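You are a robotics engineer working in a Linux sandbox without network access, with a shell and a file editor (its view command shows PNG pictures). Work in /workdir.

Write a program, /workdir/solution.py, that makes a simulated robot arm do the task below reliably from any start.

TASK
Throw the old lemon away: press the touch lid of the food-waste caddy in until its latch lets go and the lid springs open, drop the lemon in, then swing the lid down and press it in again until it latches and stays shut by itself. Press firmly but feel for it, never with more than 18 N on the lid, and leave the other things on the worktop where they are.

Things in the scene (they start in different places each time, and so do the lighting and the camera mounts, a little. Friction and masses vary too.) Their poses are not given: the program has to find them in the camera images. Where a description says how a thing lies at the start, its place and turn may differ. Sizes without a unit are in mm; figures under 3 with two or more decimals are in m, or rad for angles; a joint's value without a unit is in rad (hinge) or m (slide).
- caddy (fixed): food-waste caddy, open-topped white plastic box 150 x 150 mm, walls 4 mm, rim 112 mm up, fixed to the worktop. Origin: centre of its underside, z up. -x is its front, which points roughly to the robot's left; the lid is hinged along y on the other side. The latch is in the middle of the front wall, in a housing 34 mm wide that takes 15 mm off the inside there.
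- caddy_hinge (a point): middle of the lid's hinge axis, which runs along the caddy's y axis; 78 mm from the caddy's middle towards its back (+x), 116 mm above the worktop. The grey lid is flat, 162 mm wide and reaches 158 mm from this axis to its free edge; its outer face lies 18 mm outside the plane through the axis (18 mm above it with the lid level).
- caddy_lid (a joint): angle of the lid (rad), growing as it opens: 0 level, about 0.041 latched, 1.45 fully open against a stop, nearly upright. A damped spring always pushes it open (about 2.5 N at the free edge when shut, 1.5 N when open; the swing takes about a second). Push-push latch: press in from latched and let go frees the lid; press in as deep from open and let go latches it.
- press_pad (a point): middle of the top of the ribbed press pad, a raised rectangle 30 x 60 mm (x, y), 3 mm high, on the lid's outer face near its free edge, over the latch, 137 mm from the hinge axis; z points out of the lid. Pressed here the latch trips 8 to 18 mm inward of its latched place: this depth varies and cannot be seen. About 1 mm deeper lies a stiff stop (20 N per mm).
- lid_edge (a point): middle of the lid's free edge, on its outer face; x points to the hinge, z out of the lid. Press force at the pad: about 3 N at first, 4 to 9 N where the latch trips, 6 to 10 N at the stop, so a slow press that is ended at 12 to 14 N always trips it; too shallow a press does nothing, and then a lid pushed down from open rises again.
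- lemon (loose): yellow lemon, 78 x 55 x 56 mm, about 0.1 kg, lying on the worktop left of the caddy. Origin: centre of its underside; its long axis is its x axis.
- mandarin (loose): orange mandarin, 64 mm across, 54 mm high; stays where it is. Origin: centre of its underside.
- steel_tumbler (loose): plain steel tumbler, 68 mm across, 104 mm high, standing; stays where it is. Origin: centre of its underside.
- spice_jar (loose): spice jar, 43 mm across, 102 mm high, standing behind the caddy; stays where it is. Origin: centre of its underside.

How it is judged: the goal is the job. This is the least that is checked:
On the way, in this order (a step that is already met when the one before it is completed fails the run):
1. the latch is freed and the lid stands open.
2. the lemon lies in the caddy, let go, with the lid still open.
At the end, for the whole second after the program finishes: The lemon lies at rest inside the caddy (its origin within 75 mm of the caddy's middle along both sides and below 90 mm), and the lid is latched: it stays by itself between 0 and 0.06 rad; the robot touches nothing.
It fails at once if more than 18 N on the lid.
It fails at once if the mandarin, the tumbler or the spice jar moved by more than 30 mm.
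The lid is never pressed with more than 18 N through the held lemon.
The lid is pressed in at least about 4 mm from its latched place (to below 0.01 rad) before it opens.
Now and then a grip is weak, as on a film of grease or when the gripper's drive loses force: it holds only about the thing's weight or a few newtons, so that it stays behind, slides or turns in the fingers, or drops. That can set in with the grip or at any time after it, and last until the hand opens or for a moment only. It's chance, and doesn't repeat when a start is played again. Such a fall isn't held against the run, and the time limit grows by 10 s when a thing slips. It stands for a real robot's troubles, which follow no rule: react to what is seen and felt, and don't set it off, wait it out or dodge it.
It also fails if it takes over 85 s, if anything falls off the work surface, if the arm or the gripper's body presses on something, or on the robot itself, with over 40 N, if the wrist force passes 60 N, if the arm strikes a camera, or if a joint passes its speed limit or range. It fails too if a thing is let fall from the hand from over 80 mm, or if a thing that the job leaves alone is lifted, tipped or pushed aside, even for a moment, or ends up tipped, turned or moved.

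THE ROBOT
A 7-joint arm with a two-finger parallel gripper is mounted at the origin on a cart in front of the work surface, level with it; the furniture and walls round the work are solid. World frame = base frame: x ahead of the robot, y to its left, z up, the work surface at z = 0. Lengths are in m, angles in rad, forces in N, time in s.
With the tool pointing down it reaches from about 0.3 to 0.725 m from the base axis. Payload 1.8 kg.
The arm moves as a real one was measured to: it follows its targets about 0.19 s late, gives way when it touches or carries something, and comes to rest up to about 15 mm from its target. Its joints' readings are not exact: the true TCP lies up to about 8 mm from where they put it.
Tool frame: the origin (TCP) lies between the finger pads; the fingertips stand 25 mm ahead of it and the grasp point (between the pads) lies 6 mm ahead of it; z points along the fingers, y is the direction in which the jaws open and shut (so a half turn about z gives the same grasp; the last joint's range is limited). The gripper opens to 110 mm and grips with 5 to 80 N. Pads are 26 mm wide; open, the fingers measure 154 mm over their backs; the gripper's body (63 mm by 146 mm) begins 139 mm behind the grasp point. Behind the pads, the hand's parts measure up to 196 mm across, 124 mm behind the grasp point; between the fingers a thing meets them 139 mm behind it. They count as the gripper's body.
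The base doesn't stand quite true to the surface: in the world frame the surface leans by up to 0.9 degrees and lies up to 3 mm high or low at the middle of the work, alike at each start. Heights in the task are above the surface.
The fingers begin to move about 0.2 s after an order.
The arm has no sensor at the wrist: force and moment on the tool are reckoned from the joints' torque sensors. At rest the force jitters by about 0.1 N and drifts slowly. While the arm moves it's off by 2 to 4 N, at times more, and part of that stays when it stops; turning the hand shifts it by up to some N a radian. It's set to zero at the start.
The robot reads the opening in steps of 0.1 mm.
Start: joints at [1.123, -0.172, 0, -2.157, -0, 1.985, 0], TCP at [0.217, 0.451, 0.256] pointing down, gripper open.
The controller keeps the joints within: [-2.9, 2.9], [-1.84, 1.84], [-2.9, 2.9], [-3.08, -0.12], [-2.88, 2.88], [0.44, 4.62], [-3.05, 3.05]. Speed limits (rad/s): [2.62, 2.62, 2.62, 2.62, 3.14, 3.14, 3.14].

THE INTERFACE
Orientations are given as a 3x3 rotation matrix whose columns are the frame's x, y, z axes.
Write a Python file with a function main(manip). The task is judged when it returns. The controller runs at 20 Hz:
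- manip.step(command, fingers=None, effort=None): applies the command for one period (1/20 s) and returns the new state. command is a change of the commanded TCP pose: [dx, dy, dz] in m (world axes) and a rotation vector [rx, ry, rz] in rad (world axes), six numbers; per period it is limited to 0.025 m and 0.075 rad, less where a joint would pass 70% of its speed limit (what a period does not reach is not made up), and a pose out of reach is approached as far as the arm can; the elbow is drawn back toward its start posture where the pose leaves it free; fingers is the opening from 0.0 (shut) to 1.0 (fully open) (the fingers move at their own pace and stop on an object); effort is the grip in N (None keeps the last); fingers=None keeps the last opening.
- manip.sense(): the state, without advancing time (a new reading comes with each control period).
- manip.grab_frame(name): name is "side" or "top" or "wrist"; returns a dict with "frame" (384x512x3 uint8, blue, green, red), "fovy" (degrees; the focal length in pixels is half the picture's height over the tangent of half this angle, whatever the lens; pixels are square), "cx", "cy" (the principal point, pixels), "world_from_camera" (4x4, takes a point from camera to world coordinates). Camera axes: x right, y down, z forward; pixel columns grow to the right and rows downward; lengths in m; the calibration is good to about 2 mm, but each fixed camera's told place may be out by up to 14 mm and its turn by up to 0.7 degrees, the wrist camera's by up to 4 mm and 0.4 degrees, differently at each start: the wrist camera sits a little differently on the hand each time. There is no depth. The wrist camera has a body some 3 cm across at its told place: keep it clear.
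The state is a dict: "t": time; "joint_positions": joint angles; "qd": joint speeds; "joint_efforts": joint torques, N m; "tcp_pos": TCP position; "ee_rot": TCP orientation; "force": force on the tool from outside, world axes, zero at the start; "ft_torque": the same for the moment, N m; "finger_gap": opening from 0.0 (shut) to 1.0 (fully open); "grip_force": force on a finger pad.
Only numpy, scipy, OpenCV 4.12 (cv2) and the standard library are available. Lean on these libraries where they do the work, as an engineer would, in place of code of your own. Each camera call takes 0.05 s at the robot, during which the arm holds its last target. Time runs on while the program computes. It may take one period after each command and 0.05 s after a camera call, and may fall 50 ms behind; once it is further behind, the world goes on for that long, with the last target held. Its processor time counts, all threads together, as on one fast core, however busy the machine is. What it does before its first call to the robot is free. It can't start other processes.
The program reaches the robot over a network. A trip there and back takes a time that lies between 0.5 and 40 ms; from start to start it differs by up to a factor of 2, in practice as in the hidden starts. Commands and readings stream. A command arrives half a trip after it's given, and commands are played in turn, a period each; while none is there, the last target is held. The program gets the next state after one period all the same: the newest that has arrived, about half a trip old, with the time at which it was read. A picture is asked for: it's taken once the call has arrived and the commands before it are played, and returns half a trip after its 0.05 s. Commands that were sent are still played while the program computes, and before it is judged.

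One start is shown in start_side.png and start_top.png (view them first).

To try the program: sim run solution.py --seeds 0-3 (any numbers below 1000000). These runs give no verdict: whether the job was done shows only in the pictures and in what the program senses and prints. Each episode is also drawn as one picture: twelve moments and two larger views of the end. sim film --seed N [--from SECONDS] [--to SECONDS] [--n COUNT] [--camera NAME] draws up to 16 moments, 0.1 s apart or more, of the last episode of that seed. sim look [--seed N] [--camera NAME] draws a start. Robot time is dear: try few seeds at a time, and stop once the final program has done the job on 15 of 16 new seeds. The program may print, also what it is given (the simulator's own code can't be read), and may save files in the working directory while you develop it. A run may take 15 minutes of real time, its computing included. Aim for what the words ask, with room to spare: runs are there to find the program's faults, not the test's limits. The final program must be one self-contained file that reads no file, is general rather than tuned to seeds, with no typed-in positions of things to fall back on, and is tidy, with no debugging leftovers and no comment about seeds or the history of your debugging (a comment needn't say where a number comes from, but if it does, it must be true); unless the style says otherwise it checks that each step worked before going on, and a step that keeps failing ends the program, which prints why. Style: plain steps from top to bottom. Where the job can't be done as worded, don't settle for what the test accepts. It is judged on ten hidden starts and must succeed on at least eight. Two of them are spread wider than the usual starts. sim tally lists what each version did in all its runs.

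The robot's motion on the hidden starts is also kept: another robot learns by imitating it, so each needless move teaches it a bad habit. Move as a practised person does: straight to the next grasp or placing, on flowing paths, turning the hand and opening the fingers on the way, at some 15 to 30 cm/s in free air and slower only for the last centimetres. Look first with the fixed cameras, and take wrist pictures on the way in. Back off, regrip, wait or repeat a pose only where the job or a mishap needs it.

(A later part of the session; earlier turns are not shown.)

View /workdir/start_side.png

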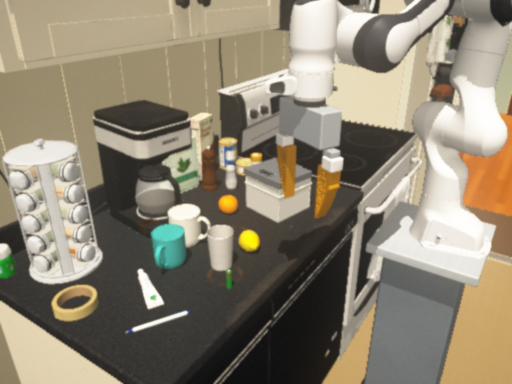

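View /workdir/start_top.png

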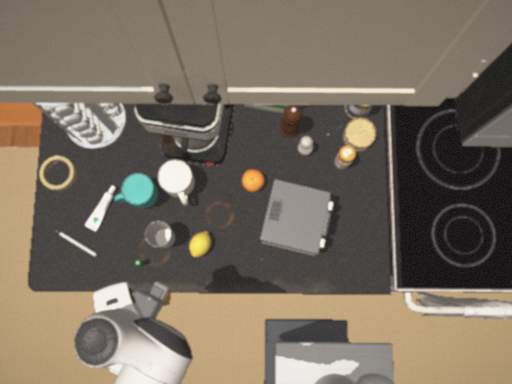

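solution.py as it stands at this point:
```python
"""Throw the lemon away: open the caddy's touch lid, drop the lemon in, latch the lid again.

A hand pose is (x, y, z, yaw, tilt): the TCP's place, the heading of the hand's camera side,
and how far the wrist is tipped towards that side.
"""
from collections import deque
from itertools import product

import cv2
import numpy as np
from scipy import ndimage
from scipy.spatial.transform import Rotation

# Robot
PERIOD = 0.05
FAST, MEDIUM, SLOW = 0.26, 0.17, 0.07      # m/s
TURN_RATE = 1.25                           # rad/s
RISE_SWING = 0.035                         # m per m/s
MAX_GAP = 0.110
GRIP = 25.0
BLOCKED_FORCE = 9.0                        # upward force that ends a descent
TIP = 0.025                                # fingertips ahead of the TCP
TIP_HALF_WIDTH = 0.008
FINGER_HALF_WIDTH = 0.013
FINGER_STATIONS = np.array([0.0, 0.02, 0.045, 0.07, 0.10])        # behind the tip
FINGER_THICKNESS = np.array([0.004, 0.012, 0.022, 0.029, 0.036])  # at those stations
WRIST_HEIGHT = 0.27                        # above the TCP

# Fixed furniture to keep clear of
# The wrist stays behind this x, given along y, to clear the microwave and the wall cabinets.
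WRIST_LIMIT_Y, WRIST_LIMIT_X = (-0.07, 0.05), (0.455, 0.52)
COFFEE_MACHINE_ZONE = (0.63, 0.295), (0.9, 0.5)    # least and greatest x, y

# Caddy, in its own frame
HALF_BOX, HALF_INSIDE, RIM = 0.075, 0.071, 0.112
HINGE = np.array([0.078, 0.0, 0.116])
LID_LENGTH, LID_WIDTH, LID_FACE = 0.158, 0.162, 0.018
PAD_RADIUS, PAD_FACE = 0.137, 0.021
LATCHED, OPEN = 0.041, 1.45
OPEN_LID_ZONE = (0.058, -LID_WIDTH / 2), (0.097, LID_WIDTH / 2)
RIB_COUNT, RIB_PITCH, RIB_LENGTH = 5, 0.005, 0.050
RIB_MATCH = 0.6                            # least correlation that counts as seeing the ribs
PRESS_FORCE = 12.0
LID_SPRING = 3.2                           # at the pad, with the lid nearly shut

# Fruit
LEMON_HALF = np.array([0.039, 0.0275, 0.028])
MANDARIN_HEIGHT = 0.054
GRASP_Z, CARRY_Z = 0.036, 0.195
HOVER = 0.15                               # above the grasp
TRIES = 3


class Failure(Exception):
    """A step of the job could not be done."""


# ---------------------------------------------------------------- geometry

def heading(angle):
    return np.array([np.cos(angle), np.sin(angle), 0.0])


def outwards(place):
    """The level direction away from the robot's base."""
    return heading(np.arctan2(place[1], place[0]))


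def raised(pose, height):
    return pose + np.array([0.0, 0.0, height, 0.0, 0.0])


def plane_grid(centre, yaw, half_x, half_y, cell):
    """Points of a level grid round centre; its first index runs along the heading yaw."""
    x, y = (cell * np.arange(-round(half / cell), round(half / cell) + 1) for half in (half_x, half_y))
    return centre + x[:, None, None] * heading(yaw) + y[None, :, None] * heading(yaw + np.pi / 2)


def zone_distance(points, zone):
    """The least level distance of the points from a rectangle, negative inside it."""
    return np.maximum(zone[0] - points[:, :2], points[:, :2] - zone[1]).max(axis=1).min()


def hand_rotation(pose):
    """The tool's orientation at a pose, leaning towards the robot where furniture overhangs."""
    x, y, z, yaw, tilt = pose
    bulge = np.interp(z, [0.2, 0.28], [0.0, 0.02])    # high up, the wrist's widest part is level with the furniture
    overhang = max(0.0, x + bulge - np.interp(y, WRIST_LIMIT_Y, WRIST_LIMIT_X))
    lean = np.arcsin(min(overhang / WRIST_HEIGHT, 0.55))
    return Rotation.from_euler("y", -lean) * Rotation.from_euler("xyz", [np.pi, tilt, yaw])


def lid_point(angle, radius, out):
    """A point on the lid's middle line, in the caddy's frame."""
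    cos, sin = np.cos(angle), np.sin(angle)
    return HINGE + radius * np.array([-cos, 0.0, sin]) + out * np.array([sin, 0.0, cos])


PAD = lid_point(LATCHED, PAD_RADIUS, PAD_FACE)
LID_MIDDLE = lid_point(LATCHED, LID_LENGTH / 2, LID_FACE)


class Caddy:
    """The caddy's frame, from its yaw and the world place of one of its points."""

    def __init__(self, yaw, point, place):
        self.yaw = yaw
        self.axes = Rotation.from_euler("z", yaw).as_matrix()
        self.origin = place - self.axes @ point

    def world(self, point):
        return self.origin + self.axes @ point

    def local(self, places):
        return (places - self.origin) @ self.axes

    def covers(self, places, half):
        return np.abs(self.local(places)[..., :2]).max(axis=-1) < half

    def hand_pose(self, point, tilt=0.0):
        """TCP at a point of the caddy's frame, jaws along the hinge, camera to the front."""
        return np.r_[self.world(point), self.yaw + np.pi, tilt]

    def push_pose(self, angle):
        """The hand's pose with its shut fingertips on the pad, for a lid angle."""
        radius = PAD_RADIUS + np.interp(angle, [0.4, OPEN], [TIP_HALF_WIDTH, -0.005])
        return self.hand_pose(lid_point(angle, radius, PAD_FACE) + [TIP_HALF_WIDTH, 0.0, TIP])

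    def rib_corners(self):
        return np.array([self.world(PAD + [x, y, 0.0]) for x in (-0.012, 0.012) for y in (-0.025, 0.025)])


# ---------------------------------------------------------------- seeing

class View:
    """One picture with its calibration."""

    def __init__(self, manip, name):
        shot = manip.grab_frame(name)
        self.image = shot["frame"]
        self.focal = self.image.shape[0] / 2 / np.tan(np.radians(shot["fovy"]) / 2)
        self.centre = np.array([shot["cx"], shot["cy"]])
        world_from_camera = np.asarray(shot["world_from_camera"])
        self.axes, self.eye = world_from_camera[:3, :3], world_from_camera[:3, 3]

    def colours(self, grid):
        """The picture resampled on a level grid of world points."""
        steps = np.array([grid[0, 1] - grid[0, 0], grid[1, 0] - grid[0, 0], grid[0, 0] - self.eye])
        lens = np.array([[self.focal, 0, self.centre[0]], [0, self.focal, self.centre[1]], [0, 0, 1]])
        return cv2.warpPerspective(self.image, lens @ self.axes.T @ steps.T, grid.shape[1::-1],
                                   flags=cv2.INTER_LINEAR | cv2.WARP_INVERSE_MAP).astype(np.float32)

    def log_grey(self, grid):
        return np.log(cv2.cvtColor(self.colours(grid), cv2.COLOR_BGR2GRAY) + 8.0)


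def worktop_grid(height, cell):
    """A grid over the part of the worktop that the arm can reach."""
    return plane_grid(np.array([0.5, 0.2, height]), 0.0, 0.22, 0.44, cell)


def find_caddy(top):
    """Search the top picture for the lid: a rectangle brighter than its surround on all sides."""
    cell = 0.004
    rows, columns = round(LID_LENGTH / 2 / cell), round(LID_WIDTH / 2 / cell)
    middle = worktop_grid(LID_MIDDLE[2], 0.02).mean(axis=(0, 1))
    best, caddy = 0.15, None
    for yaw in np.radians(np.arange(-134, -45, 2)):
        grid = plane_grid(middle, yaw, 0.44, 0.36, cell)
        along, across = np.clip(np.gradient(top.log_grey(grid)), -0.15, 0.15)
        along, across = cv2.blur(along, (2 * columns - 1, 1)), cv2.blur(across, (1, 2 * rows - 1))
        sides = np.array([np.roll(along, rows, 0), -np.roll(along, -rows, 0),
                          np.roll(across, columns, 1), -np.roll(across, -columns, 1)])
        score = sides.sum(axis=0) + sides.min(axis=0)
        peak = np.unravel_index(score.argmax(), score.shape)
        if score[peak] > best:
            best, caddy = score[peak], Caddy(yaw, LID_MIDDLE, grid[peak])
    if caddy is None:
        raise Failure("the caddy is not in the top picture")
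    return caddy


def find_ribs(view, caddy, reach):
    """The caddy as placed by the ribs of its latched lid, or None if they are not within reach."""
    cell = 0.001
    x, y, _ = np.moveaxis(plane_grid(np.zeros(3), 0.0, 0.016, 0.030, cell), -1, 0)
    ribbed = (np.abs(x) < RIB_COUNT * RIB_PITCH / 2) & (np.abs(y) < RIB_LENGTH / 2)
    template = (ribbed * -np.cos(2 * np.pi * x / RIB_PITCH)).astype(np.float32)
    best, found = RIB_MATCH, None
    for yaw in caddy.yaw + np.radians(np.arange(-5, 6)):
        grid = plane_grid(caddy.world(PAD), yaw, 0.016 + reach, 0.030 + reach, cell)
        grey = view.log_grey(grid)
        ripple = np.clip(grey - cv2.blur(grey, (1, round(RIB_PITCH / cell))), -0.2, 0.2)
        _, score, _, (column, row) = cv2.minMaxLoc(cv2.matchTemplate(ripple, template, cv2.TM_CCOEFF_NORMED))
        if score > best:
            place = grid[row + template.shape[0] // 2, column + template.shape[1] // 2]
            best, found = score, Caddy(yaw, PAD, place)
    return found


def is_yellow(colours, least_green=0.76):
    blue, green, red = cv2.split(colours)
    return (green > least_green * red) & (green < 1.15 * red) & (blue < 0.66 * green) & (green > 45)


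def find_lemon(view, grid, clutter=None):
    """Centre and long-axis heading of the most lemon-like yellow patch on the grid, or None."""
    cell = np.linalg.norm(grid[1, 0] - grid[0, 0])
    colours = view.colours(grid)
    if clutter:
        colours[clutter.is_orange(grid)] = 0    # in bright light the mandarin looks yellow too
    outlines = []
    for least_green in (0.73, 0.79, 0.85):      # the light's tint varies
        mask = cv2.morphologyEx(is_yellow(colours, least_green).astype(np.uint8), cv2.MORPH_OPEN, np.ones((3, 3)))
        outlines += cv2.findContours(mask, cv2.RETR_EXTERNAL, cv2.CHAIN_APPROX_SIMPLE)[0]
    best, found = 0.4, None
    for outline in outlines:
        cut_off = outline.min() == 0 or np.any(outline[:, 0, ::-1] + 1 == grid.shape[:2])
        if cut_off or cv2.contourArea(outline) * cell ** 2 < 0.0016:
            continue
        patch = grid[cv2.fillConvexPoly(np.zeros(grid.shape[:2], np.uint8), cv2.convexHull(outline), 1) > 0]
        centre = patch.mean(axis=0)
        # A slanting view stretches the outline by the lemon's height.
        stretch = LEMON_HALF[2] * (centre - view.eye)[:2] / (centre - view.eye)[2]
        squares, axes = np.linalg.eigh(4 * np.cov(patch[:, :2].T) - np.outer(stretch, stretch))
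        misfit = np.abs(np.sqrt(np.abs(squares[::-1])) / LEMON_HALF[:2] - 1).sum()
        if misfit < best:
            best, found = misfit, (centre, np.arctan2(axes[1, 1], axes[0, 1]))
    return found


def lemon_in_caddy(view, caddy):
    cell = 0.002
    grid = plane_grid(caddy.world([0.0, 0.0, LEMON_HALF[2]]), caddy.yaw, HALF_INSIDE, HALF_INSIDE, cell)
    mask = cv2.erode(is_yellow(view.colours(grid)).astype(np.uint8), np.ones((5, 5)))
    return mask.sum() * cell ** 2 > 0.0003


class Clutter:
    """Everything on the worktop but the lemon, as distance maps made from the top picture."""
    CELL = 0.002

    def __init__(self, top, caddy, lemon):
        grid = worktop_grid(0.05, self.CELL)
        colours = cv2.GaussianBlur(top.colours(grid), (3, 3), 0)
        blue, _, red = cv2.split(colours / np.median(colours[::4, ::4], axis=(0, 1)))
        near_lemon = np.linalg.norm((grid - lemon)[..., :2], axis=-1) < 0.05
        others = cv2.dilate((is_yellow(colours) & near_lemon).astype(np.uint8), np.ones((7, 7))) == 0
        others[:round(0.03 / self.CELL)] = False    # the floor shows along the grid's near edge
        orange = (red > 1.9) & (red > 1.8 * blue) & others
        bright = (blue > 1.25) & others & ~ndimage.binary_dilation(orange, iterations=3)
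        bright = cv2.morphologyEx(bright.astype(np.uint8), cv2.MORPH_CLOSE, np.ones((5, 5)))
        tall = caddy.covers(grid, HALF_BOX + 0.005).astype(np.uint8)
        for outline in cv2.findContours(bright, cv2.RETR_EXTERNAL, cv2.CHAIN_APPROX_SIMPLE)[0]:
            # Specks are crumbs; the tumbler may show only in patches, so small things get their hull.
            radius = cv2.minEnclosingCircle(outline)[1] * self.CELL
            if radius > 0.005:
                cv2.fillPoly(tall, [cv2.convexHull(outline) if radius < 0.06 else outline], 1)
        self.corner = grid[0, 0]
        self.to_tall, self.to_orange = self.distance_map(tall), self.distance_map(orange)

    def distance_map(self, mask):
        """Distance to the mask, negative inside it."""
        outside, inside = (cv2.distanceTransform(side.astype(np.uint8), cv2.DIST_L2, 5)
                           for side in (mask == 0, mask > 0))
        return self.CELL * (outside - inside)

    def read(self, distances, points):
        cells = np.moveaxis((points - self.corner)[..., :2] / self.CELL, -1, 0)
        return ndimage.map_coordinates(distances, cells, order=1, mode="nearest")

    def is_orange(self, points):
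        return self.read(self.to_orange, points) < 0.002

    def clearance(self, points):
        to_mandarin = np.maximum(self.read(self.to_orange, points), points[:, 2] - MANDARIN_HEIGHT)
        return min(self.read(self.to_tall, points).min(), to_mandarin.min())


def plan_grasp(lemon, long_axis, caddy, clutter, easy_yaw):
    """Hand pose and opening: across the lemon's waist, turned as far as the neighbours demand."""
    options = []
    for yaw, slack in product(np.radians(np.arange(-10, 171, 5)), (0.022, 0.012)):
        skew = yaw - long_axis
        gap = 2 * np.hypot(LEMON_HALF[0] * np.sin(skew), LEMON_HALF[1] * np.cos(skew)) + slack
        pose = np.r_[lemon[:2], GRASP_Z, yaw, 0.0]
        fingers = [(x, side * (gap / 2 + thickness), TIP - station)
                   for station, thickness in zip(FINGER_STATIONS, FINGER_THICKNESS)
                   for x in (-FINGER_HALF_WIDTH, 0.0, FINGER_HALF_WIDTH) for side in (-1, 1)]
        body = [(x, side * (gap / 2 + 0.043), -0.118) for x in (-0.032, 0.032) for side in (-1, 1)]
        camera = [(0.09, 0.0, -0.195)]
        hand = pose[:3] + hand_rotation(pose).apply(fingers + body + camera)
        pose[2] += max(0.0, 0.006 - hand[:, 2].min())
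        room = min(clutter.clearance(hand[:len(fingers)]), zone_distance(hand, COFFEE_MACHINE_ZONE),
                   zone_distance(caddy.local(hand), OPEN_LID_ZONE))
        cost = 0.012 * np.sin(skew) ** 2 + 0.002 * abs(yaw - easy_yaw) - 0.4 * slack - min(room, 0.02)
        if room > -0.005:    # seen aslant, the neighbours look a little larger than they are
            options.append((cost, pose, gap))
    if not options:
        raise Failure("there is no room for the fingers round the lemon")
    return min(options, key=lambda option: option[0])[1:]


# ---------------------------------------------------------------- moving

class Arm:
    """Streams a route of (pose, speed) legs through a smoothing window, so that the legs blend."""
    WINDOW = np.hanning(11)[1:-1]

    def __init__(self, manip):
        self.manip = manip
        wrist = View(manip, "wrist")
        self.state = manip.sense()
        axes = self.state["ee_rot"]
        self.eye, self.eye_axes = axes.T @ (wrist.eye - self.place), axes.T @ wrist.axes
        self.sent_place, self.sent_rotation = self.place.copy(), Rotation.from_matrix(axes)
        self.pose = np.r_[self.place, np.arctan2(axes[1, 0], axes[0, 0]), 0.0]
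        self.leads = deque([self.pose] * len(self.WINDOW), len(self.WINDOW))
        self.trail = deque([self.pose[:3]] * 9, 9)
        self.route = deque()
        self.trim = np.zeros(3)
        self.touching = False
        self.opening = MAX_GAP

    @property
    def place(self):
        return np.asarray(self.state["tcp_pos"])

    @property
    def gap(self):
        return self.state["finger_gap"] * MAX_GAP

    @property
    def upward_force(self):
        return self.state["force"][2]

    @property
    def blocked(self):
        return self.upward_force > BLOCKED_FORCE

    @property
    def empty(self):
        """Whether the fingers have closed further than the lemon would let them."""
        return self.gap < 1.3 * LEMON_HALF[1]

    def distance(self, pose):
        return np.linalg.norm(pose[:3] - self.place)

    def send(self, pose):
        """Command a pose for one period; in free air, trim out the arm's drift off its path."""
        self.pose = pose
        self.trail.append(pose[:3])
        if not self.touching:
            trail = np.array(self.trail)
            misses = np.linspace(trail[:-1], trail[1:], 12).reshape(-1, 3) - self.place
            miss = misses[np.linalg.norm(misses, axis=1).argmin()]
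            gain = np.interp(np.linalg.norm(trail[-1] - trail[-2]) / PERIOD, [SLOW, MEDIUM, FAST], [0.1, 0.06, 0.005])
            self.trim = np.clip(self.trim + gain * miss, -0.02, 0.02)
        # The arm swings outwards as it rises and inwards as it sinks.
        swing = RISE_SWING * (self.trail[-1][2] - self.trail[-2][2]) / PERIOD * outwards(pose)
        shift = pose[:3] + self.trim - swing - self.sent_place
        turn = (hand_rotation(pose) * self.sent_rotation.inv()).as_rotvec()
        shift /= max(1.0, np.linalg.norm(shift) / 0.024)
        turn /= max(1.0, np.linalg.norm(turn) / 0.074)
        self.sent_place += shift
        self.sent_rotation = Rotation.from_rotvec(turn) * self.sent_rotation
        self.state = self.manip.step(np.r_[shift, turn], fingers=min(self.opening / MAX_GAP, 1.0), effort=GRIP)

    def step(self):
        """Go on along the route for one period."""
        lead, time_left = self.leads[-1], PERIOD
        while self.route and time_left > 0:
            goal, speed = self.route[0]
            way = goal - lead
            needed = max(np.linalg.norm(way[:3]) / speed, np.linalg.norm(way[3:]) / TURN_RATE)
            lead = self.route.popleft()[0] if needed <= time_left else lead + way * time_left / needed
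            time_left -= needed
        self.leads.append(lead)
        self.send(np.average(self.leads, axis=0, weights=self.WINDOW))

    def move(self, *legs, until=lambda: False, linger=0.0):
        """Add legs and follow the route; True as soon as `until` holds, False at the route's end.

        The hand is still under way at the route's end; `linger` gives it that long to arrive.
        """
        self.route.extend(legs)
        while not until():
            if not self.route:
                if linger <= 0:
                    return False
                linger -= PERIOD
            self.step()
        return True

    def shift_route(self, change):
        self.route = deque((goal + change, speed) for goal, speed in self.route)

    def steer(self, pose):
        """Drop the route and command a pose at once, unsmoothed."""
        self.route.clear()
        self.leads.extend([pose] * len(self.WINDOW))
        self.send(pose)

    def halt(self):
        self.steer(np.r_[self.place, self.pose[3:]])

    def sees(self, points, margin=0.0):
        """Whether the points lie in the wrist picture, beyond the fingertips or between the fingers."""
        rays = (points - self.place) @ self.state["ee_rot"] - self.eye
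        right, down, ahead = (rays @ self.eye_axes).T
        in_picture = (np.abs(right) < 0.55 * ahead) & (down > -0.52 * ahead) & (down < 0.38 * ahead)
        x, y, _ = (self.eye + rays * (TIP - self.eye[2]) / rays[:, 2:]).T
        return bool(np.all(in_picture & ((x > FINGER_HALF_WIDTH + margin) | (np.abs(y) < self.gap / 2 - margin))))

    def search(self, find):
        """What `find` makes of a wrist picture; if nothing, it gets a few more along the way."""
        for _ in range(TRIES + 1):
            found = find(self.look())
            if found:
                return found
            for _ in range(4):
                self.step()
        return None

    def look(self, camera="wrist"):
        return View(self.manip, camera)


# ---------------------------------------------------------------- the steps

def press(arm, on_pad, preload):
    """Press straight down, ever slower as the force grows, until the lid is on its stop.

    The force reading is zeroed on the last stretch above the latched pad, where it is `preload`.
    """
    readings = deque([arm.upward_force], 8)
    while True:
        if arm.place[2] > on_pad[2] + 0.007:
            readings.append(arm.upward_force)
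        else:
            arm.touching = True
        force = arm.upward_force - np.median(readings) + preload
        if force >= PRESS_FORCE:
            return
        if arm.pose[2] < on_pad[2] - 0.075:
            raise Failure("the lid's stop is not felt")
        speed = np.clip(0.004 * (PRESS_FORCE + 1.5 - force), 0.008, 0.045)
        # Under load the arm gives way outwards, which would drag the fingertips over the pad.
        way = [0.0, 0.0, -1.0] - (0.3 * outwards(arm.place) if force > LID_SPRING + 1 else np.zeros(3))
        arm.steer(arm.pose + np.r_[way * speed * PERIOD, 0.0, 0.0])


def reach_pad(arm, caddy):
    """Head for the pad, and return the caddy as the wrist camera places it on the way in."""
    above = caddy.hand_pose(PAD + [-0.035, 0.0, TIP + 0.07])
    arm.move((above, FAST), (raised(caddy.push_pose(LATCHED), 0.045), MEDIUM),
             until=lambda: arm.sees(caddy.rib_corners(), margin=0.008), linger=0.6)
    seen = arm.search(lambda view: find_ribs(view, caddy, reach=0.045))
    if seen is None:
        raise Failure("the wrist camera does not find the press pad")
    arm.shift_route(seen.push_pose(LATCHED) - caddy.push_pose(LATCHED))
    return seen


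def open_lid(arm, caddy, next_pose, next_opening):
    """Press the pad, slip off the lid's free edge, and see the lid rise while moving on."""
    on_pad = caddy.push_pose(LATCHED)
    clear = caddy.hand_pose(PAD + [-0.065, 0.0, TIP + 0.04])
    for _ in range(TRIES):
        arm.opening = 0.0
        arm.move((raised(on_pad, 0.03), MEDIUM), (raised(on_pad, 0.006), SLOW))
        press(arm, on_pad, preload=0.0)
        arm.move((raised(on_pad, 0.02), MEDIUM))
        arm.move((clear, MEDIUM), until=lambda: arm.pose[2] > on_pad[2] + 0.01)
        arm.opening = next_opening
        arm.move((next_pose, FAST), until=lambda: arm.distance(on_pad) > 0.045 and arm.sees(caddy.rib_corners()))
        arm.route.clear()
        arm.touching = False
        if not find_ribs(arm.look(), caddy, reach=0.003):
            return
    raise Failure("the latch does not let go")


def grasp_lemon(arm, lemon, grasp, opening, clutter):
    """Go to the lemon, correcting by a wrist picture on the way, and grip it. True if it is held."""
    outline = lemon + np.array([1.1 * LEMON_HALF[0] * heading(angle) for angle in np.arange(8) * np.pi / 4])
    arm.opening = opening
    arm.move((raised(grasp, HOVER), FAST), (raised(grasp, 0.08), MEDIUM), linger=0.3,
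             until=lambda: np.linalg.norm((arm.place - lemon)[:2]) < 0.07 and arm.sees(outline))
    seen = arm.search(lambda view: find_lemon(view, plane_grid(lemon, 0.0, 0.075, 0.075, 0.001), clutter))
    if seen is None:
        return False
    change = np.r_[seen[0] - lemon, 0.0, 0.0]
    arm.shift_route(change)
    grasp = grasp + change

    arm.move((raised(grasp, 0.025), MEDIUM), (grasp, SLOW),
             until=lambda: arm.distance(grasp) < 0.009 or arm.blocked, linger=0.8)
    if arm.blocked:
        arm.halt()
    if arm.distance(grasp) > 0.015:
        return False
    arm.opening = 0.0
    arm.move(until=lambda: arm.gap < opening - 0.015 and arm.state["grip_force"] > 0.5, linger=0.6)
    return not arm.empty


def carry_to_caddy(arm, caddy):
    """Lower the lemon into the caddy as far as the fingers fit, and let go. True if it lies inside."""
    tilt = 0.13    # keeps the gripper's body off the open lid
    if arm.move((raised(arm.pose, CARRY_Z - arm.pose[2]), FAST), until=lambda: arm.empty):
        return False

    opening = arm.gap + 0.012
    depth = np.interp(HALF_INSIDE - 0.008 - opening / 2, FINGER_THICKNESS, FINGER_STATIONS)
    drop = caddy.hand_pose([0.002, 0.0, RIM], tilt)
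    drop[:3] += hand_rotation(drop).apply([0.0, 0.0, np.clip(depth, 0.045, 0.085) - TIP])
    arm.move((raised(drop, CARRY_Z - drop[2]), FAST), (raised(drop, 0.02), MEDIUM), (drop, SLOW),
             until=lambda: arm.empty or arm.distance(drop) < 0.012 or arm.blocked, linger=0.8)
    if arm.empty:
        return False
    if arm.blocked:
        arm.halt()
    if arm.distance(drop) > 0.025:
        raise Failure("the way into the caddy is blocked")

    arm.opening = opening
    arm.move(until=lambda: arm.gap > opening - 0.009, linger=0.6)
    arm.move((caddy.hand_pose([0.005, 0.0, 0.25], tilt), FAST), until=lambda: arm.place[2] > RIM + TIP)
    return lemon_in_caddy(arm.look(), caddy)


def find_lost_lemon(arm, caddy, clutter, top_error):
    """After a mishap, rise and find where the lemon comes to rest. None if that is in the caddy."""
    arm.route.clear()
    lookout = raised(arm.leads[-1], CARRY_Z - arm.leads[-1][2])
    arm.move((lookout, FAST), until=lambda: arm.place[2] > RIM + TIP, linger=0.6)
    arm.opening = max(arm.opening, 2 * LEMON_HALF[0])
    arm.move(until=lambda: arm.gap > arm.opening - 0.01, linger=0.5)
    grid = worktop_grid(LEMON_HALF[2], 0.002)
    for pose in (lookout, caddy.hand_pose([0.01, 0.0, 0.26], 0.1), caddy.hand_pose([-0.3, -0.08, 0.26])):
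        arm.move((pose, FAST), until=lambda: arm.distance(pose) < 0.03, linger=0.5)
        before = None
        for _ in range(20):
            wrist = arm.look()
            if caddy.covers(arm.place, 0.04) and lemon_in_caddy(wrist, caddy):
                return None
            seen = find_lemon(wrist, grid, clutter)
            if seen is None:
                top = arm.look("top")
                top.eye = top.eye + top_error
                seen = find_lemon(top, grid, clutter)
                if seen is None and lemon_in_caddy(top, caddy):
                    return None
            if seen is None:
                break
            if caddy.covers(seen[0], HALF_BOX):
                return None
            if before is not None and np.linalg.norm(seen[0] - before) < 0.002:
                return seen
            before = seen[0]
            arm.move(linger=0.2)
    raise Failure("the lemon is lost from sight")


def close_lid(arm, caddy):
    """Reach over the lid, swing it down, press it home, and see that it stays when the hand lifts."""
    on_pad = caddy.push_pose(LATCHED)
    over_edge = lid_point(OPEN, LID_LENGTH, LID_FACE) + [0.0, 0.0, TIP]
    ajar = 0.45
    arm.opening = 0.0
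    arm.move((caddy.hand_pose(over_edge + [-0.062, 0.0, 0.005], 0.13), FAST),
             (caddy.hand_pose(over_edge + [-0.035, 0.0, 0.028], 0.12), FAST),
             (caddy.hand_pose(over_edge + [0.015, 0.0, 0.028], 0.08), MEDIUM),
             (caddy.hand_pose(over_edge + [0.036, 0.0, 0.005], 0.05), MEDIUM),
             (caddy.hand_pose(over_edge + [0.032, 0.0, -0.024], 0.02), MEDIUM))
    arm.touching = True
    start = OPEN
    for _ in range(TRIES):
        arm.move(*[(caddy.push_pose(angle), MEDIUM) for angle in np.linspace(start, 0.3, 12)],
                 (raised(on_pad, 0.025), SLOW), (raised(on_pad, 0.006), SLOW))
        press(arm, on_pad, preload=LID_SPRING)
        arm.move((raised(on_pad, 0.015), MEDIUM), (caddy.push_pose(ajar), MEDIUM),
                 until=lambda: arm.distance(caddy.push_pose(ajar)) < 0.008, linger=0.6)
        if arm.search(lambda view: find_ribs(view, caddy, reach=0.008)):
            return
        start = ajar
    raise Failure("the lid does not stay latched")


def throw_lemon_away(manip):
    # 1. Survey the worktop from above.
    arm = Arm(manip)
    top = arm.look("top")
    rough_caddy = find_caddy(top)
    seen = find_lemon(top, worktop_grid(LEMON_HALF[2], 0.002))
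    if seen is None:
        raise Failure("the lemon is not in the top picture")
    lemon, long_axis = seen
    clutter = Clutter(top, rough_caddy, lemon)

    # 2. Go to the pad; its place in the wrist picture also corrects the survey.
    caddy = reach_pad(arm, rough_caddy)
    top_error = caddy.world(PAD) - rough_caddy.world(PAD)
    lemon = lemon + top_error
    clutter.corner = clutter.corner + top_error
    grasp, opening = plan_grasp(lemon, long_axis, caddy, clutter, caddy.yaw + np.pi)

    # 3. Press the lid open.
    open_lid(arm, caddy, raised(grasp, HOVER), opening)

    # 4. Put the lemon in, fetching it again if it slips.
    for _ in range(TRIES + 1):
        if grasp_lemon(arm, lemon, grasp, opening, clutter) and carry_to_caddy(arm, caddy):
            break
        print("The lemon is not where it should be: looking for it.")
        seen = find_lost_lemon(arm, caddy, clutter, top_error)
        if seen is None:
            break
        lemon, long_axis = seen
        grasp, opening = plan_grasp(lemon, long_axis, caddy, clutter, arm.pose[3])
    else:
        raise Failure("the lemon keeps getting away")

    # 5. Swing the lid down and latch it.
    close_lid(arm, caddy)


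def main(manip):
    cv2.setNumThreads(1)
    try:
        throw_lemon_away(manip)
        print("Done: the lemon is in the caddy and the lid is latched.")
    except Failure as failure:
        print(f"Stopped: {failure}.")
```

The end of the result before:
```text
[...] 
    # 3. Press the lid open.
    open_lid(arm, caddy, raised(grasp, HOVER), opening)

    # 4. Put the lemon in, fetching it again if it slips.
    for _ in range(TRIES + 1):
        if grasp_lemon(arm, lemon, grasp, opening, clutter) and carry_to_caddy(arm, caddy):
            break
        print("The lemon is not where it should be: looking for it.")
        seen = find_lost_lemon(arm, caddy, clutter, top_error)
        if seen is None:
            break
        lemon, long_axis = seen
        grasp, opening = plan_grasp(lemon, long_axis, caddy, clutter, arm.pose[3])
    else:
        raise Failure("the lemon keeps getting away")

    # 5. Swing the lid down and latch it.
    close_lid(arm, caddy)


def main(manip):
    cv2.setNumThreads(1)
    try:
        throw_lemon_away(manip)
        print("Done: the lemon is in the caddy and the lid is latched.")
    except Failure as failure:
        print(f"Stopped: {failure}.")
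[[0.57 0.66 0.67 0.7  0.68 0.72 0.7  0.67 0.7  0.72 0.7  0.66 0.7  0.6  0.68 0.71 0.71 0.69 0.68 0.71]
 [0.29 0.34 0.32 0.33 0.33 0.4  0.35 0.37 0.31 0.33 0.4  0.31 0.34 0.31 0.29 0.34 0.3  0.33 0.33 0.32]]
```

```bash
cd /workdir; python3 - <<'E'
s=open('solution.py').read()
def rep(a,b):
    global s
    assert s.count(a)==1,a
    s=s.replace(a,b)
rep("arm.upward_force - np.median(readings) + preload","arm.upward_force - np.clip(np.median(readings) - preload, -MAX_TARE, MAX_TARE)")
rep("PRESS_FORCE = 12.0\n","PRESS_FORCE = 12.0\nMAX_TARE = 2.0                             # most that zeroing may shift the force reading\n")
rep('''HOVER = 0.15                               # above the grasp
TRIES''','''HOVER = 0.15                               # above the grasp

TRIES''')
rep('''# Fixed furniture to keep clear of
# The wrist stays''','''# Fixed furniture: the wrist stays''')
open('solution.py','w').write(s)
s=open('inj.txt').read()
s=s.replace("np.linalg.norm((p-d['p0'])[:2])>DIST: d['n']=(14 if MODE=='A' else 4)","TRIG(p): d['n']=6")
open('inj.txt','w').write(s)
E
bash goi.sh 7 "MODE='B';TRIG=lambda p:p[2]>.045" ; bash goi.sh 11 "MODE='B';TRIG=lambda p:p[1]<.02"
```

```text
seed 7: ran (24.84 s)
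  peaks : {'wrist_N': 13.11, 'joint_speed': 0.5}
    The lemon is not where it should be: looking for it.
    Done: the lemon is in the caddy and the lid is latched.
seed 7 drawn, picture: /workdir/pics/film_55_7.png
1 run
seed 11: ran (19.73 s)
  peaks : {'wrist_N': 12.38, 'joint_speed': 0.45}
    The lemon is not where it should be: looking for it.
    Done: the lemon is in the caddy and the lid is latched.
seed 11 drawn, picture: /workdir/pics/film_56_11.png
1 run
```

View /workdir/pics/film_55_7.png

```bash
cd /workdir; sim run solution.py --seeds 200-207 | sed 's/(forces smoothed.*limit)//' | grep -v printed: | tee f1.txt
```

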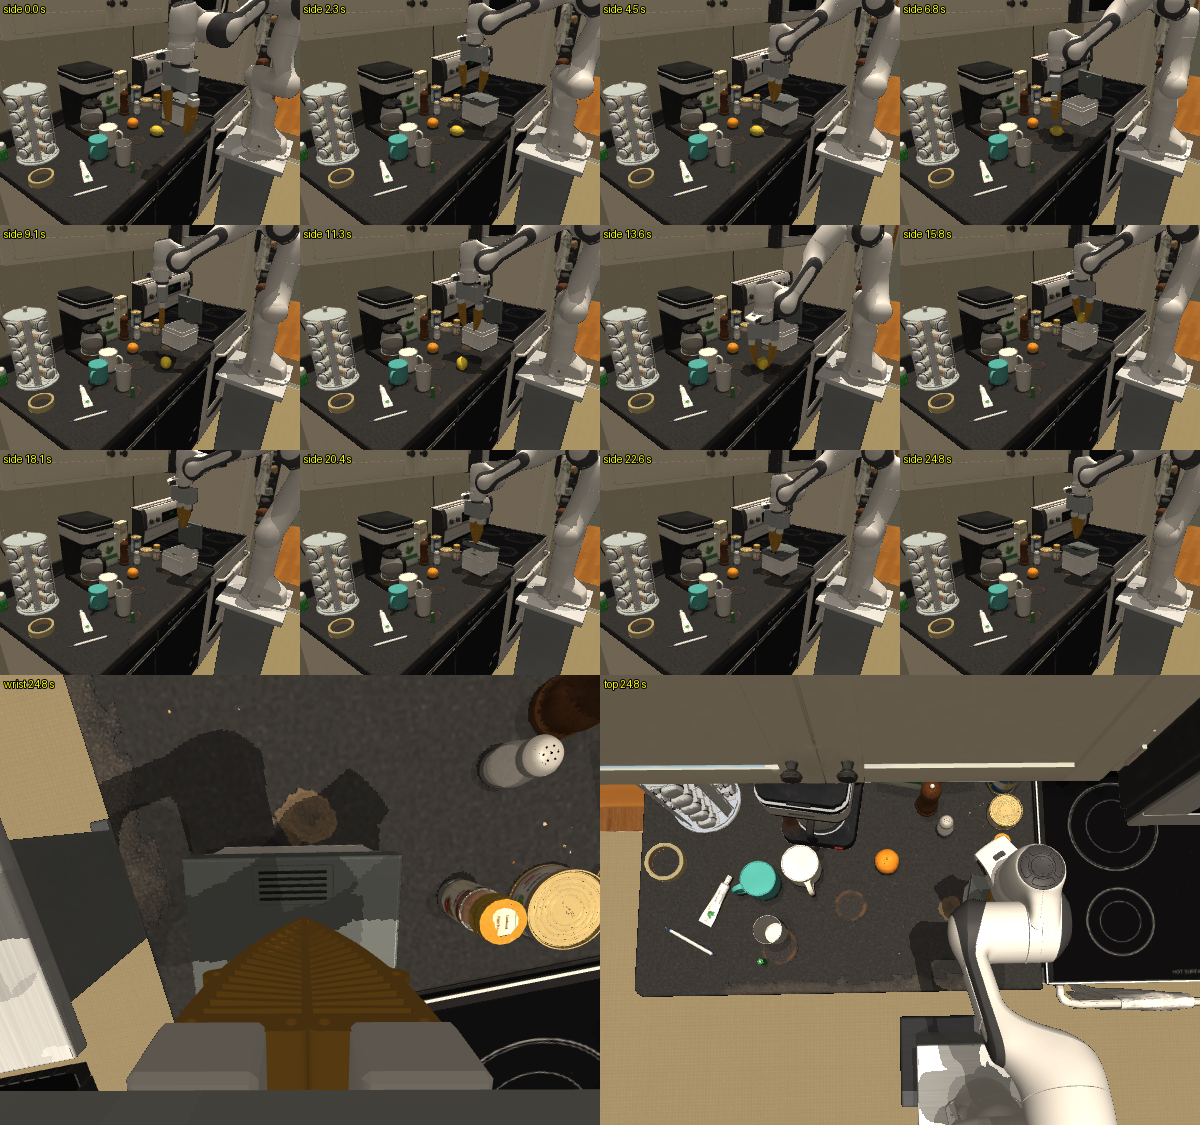

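```text
seed 200: ran (17.54 s, 0.05 s of it while the program computed)
  peaks : {'wrist_N': 13.19, 'joint_speed': 0.41}
    Done: the lemon is in the caddy and the lid is latched.
seed 201: ran (19.37 s)
  peaks : {'wrist_N': 12.01, 'joint_speed': 0.27}
    Done: the lemon is in the caddy and the lid is latched.
seed 202: ran (17.83 s)
  peaks : {'wrist_N': 12.88, 'joint_speed': 0.28}
    Done: the lemon is in the caddy and the lid is latched.
seed 203: ran (17.93 s, 0.07 s of it while the program computed)
  peaks : {'wrist_N': 14.33, 'joint_speed': 0.23}
    Done: the lemon is in the caddy and the lid is latched.
seed 204: ran (18.73 s)
  peaks : {'wrist_N': 14.49, 'joint_speed': 0.52}
    Done: the lemon is in the caddy and the lid is latched.
seed 205: ran (18.27 s)
  peaks : {'wrist_N': 13.55, 'joint_speed': 0.32}
    Done: the lemon is in the caddy and the lid is latched.
seed 206: ran (18.26 s, 0.06 s of it while the program computed)
  peaks : {'wrist_N': 14.27, 'joint_speed': 0.34}
    Done: the lemon is in the caddy and the lid is latched.
seed 207: ran (18.88 s, 0.06 s of it while the program computed)
  peaks : {'wrist_N': 12.89, 'joint_speed': 0.27}
    Done: the lemon is in the caddy and the lid is latched.
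seed 200 drawn, picture: /workdir/pics/film_64_200.png
seed 201 drawn, picture: /workdir/pics/film_64_201.png
seed 202 drawn, picture: /workdir/pics/film_64_202.png
seed 203 drawn, picture: /workdir/pics/film_64_203.png
seed 204 drawn, picture: /workdir/pics/film_64_204.png
seed 205 drawn, picture: /workdir/pics/film_64_205.png
seed 206 drawn, picture: /workdir/pics/film_64_206.png
seed 207 drawn, picture: /workdir/pics/film_64_207.png
8 run
```

```bash
cd /workdir; sim run solution.py --seeds 208-215 | sed 's/(forces smoothed.*limit)//' | grep -vE "printed:|drawn"; python3 - <<'E'
import cv2,glob,numpy as np
T=[]
for s in range(200,216):
    im=cv2.imread(glob.glob(f'pics/film_*_{s}.png')[0])
    a,b=im[0:225,0:300],im[450:675,900:1200]
    c=lambda x:cv2.resize(x[70:180,80:220],(255,200),interpolation=cv2.INTER_CUBIC)
    T.append(cv2.putText(np.hstack([c(b),c(cv2.convertScaleAbs(cv2.absdiff(a,b),alpha=3)),cv2.resize(im[675:,:600],(266,200),interpolation=cv2.INTER_AREA)]),str(s),(5,20),0,.6,(0,0,255),2))
cv2.imwrite('m.png',np.vstack([np.hstack(T[i:i+2]) for i in range(0,16,2)]))
E
sim tally | tail -8
```

View /workdir/m.png

```text
seed 208: ran (17.63 s)
  peaks : {'wrist_N': 12.16, 'joint_speed': 0.31}
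    Done: the lemon is in the caddy and the lid is latched.
seed 209: ran (18.73 s)
  peaks : {'wrist_N': 14.49, 'joint_speed': 0.35}
    Done: the lemon is in the caddy and the lid is latched.
seed 210: ran (19.16 s)
  peaks : {'wrist_N': 12.77, 'joint_speed': 0.26}
    Done: the lemon is in the caddy and the lid is latched.
seed 211: ran (18.78 s, 0.05 s of it while the program computed)
  peaks : {'wrist_N': 13.14, 'joint_speed': 0.53}
    Done: the lemon is in the caddy and the lid is latched.
seed 212: ran (18.87 s)
  peaks : {'wrist_N': 13.87, 'joint_speed': 0.39}
    Done: the lemon is in the caddy and the lid is latched.
seed 213: ran (16.88 s)
  peaks : {'wrist_N': 12.72, 'joint_speed': 0.26}
    Done: the lemon is in the caddy and the lid is latched.
seed 214: ran (22.39 s)
  peaks : {'wrist_N': 14.08, 'joint_speed': 0.32}
    The lemon is not where it should be: looking for it.
    Done: the lemon is in the caddy and the lid is latched.
seed 215: ran (19.11 s, 0.05 s of it while the program computed)
  peaks : {'wrist_N': 13.75, 'joint_speed': 0.49}
    Done: the lemon is in the caddy and the lid is latched.
8 run
version 8, dev.py: 1 runs, on seeds 5; peak wrist force 14 N, highest fall 27 mm, largest shift of a thing to be left alone 0 mm
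version 9, dev.py: 2 runs, on seeds 10,18; peak wrist force 53 N, highest fall 793 mm, largest shift of a thing to be left alone 0 mm
version 10, dev.py: 1 runs, on seeds 6; peak wrist force 20 N, highest fall 39 mm, largest shift of a thing to be left alone 2 mm
version 11, dev.py: 8 runs, on seeds 100-107; peak wrist force 14 N, highest fall 28 mm, largest shift of a thing to be left alone 0 mm
version 12, dev.py: 4 runs, on seeds 2,12,100,107; peak wrist force 15 N, highest fall 9 mm, largest shift of a thing to be left alone 0 mm
version 13, dev.py: 1 runs, on seeds 7; peak wrist force 13 N, highest fall 51 mm, largest shift of a thing to be left alone 0 mm
version 14, dev.py: 1 runs, on seeds 11; peak wrist force 12 N, highest fall 118 mm, largest shift of a thing to be left alone 0 mm
version 15, solution.py as it stands: 16 runs, on seeds 200-215; peak wrist force 14 N, highest fall 16 mm, largest shift of a thing to be left alone 0 mm
```

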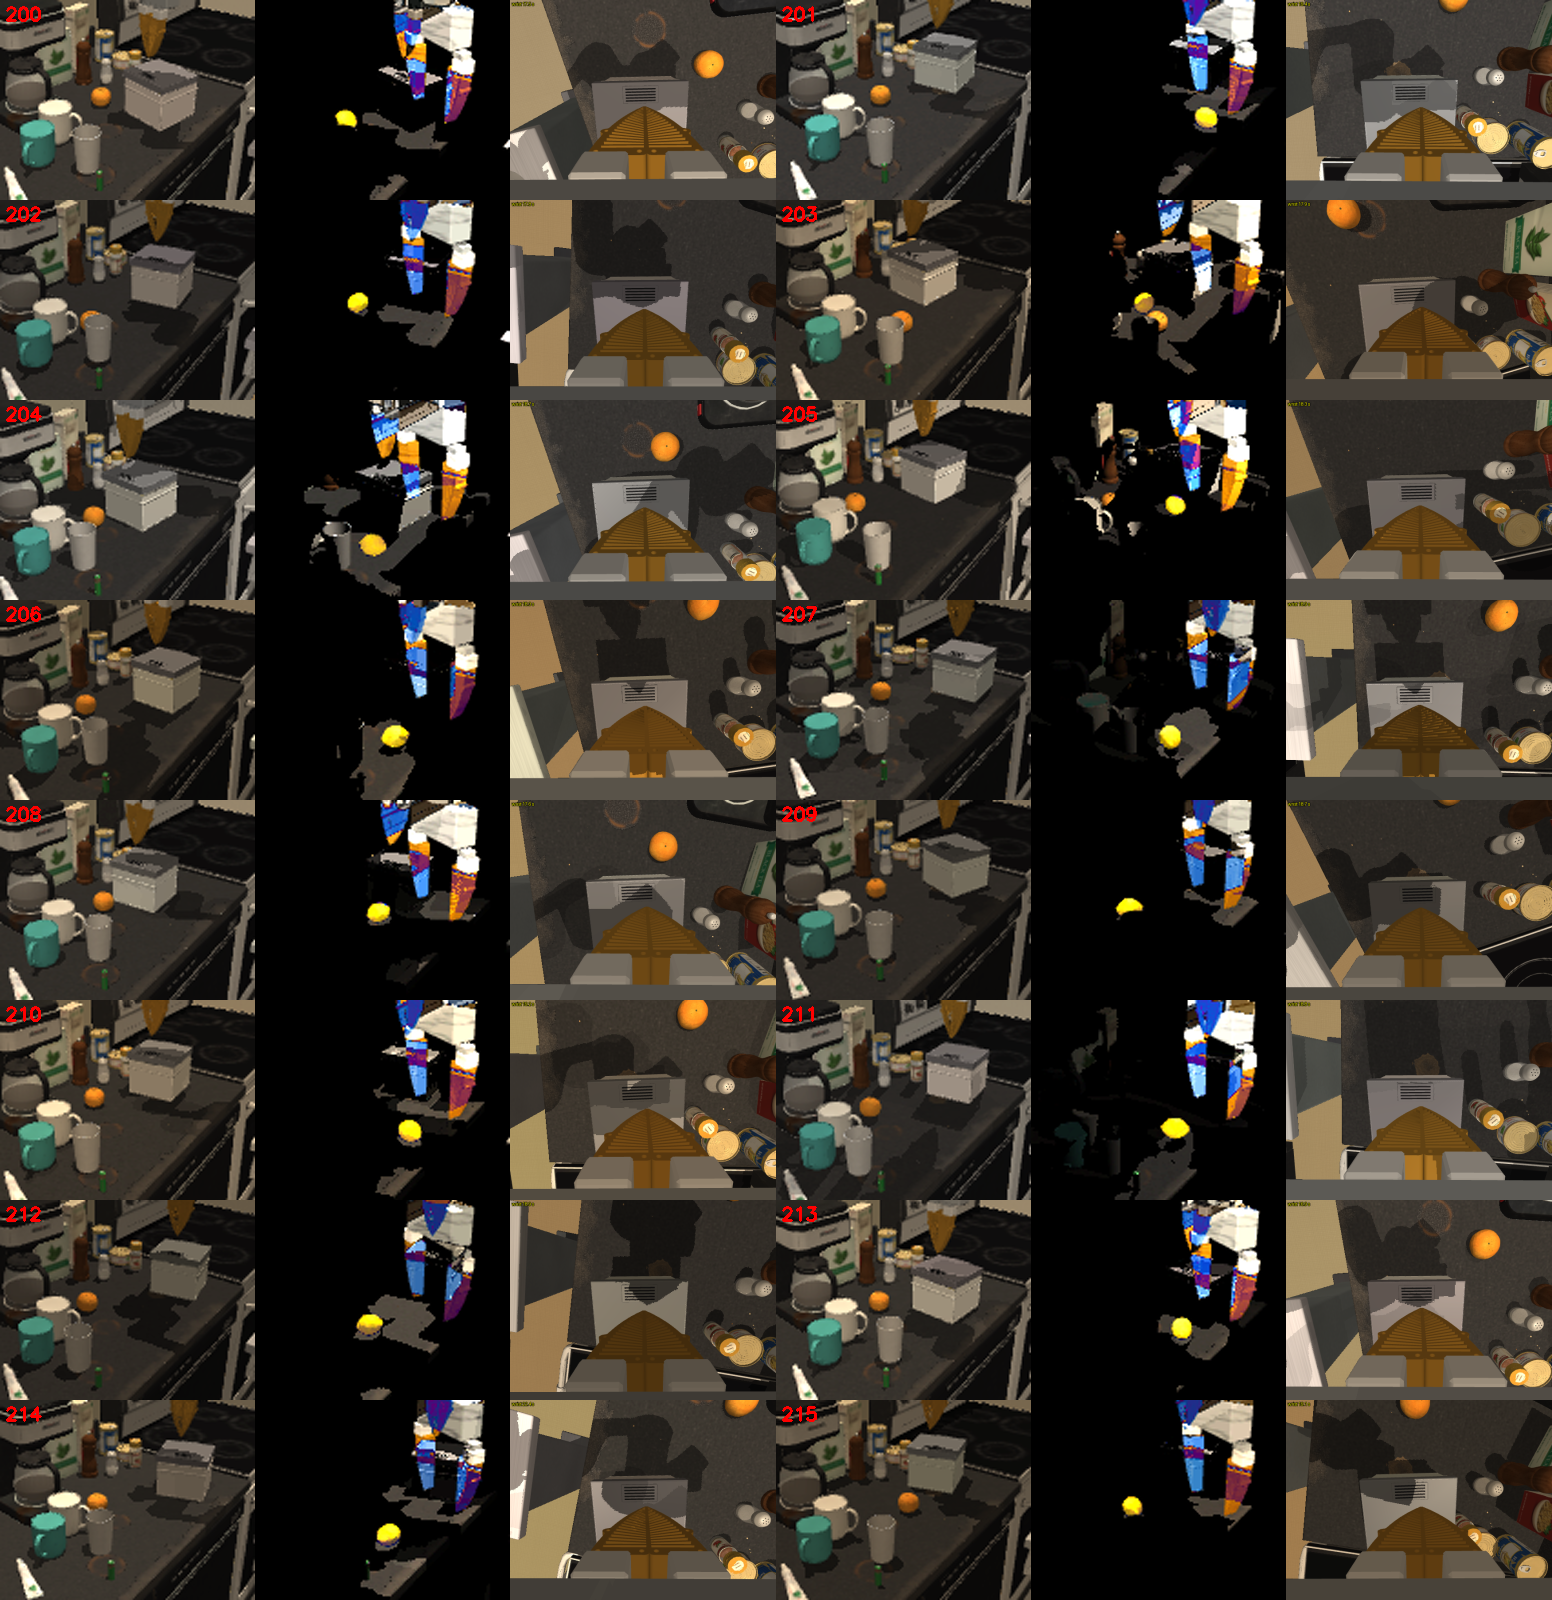

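```bash
cd /workdir; p=$(sim film --seed 214 --from 7 --to 16 --n 16 --camera wrist | awk '{print $2}'); cp $p m2.png; sim tally | head -8
```

View /workdir/m2.png

```text
versions 1-3: 24 runs
version 4, dev.py: 1 runs, on seeds 0; peak wrist force 2 N, highest fall 0 mm, largest shift of a thing to be left alone 0 mm
version 5, dev.py: 1 runs, on seeds 0; peak wrist force 15 N, highest fall 2 mm, largest shift of a thing to be left alone 0 mm
version 6, dev.py: 4 runs, on seeds 1-2,14,17; peak wrist force 14 N, highest fall 37 mm, largest shift of a thing to be left alone 0 mm
version 7, dev.py: 8 runs, on seeds 3-4,8-9,12-13,16,19; peak wrist force 14 N, highest fall 28 mm, largest shift of a thing to be left alone 0 mm
version 8, dev.py: 1 runs, on seeds 5; peak wrist force 14 N, highest fall 27 mm, largest shift of a thing to be left alone 0 mm
version 9, dev.py: 2 runs, on seeds 10,18; peak wrist force 53 N, highest fall 793 mm, largest shift of a thing to be left alone 0 mm
version 10, dev.py: 1 runs, on seeds 6; peak wrist force 20 N, highest fall 39 mm, largest shift of a thing to be left alone 2 mm
```

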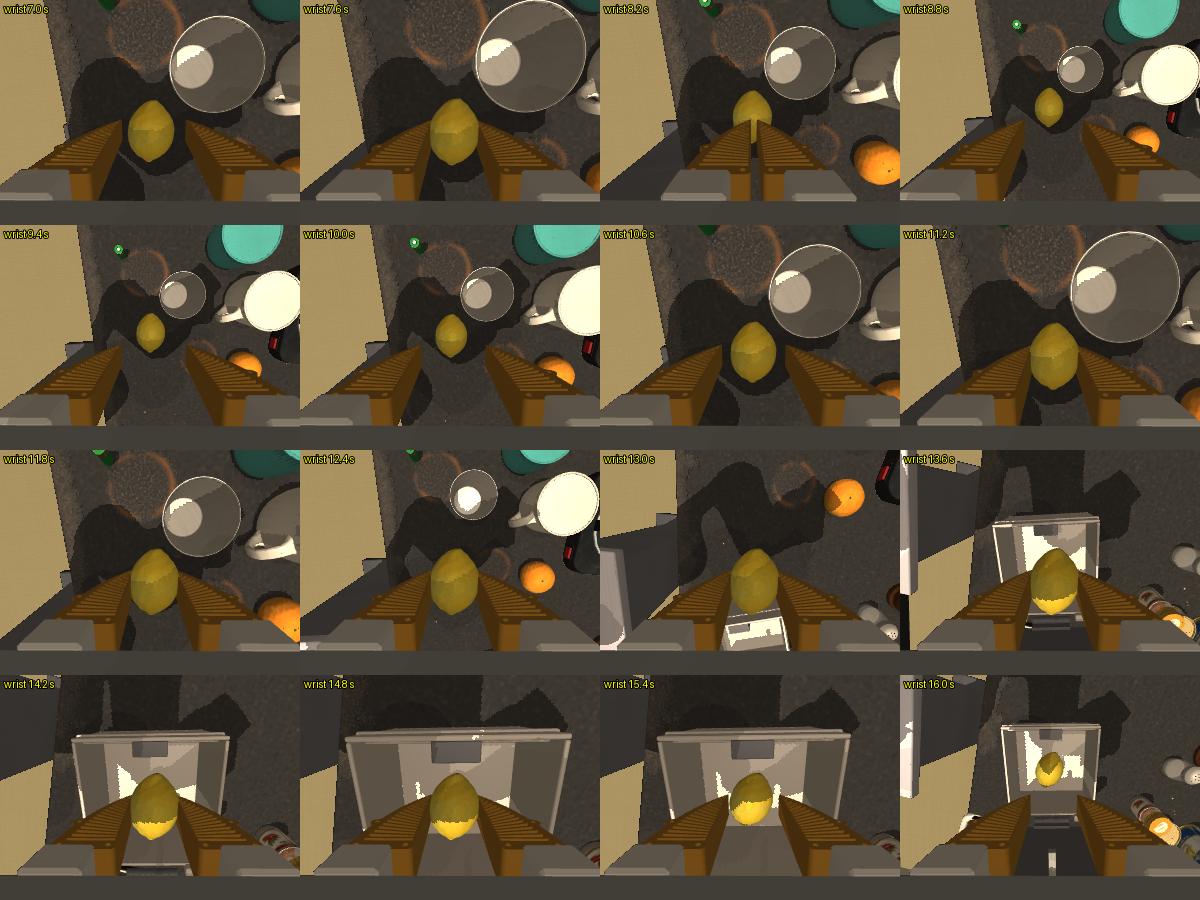

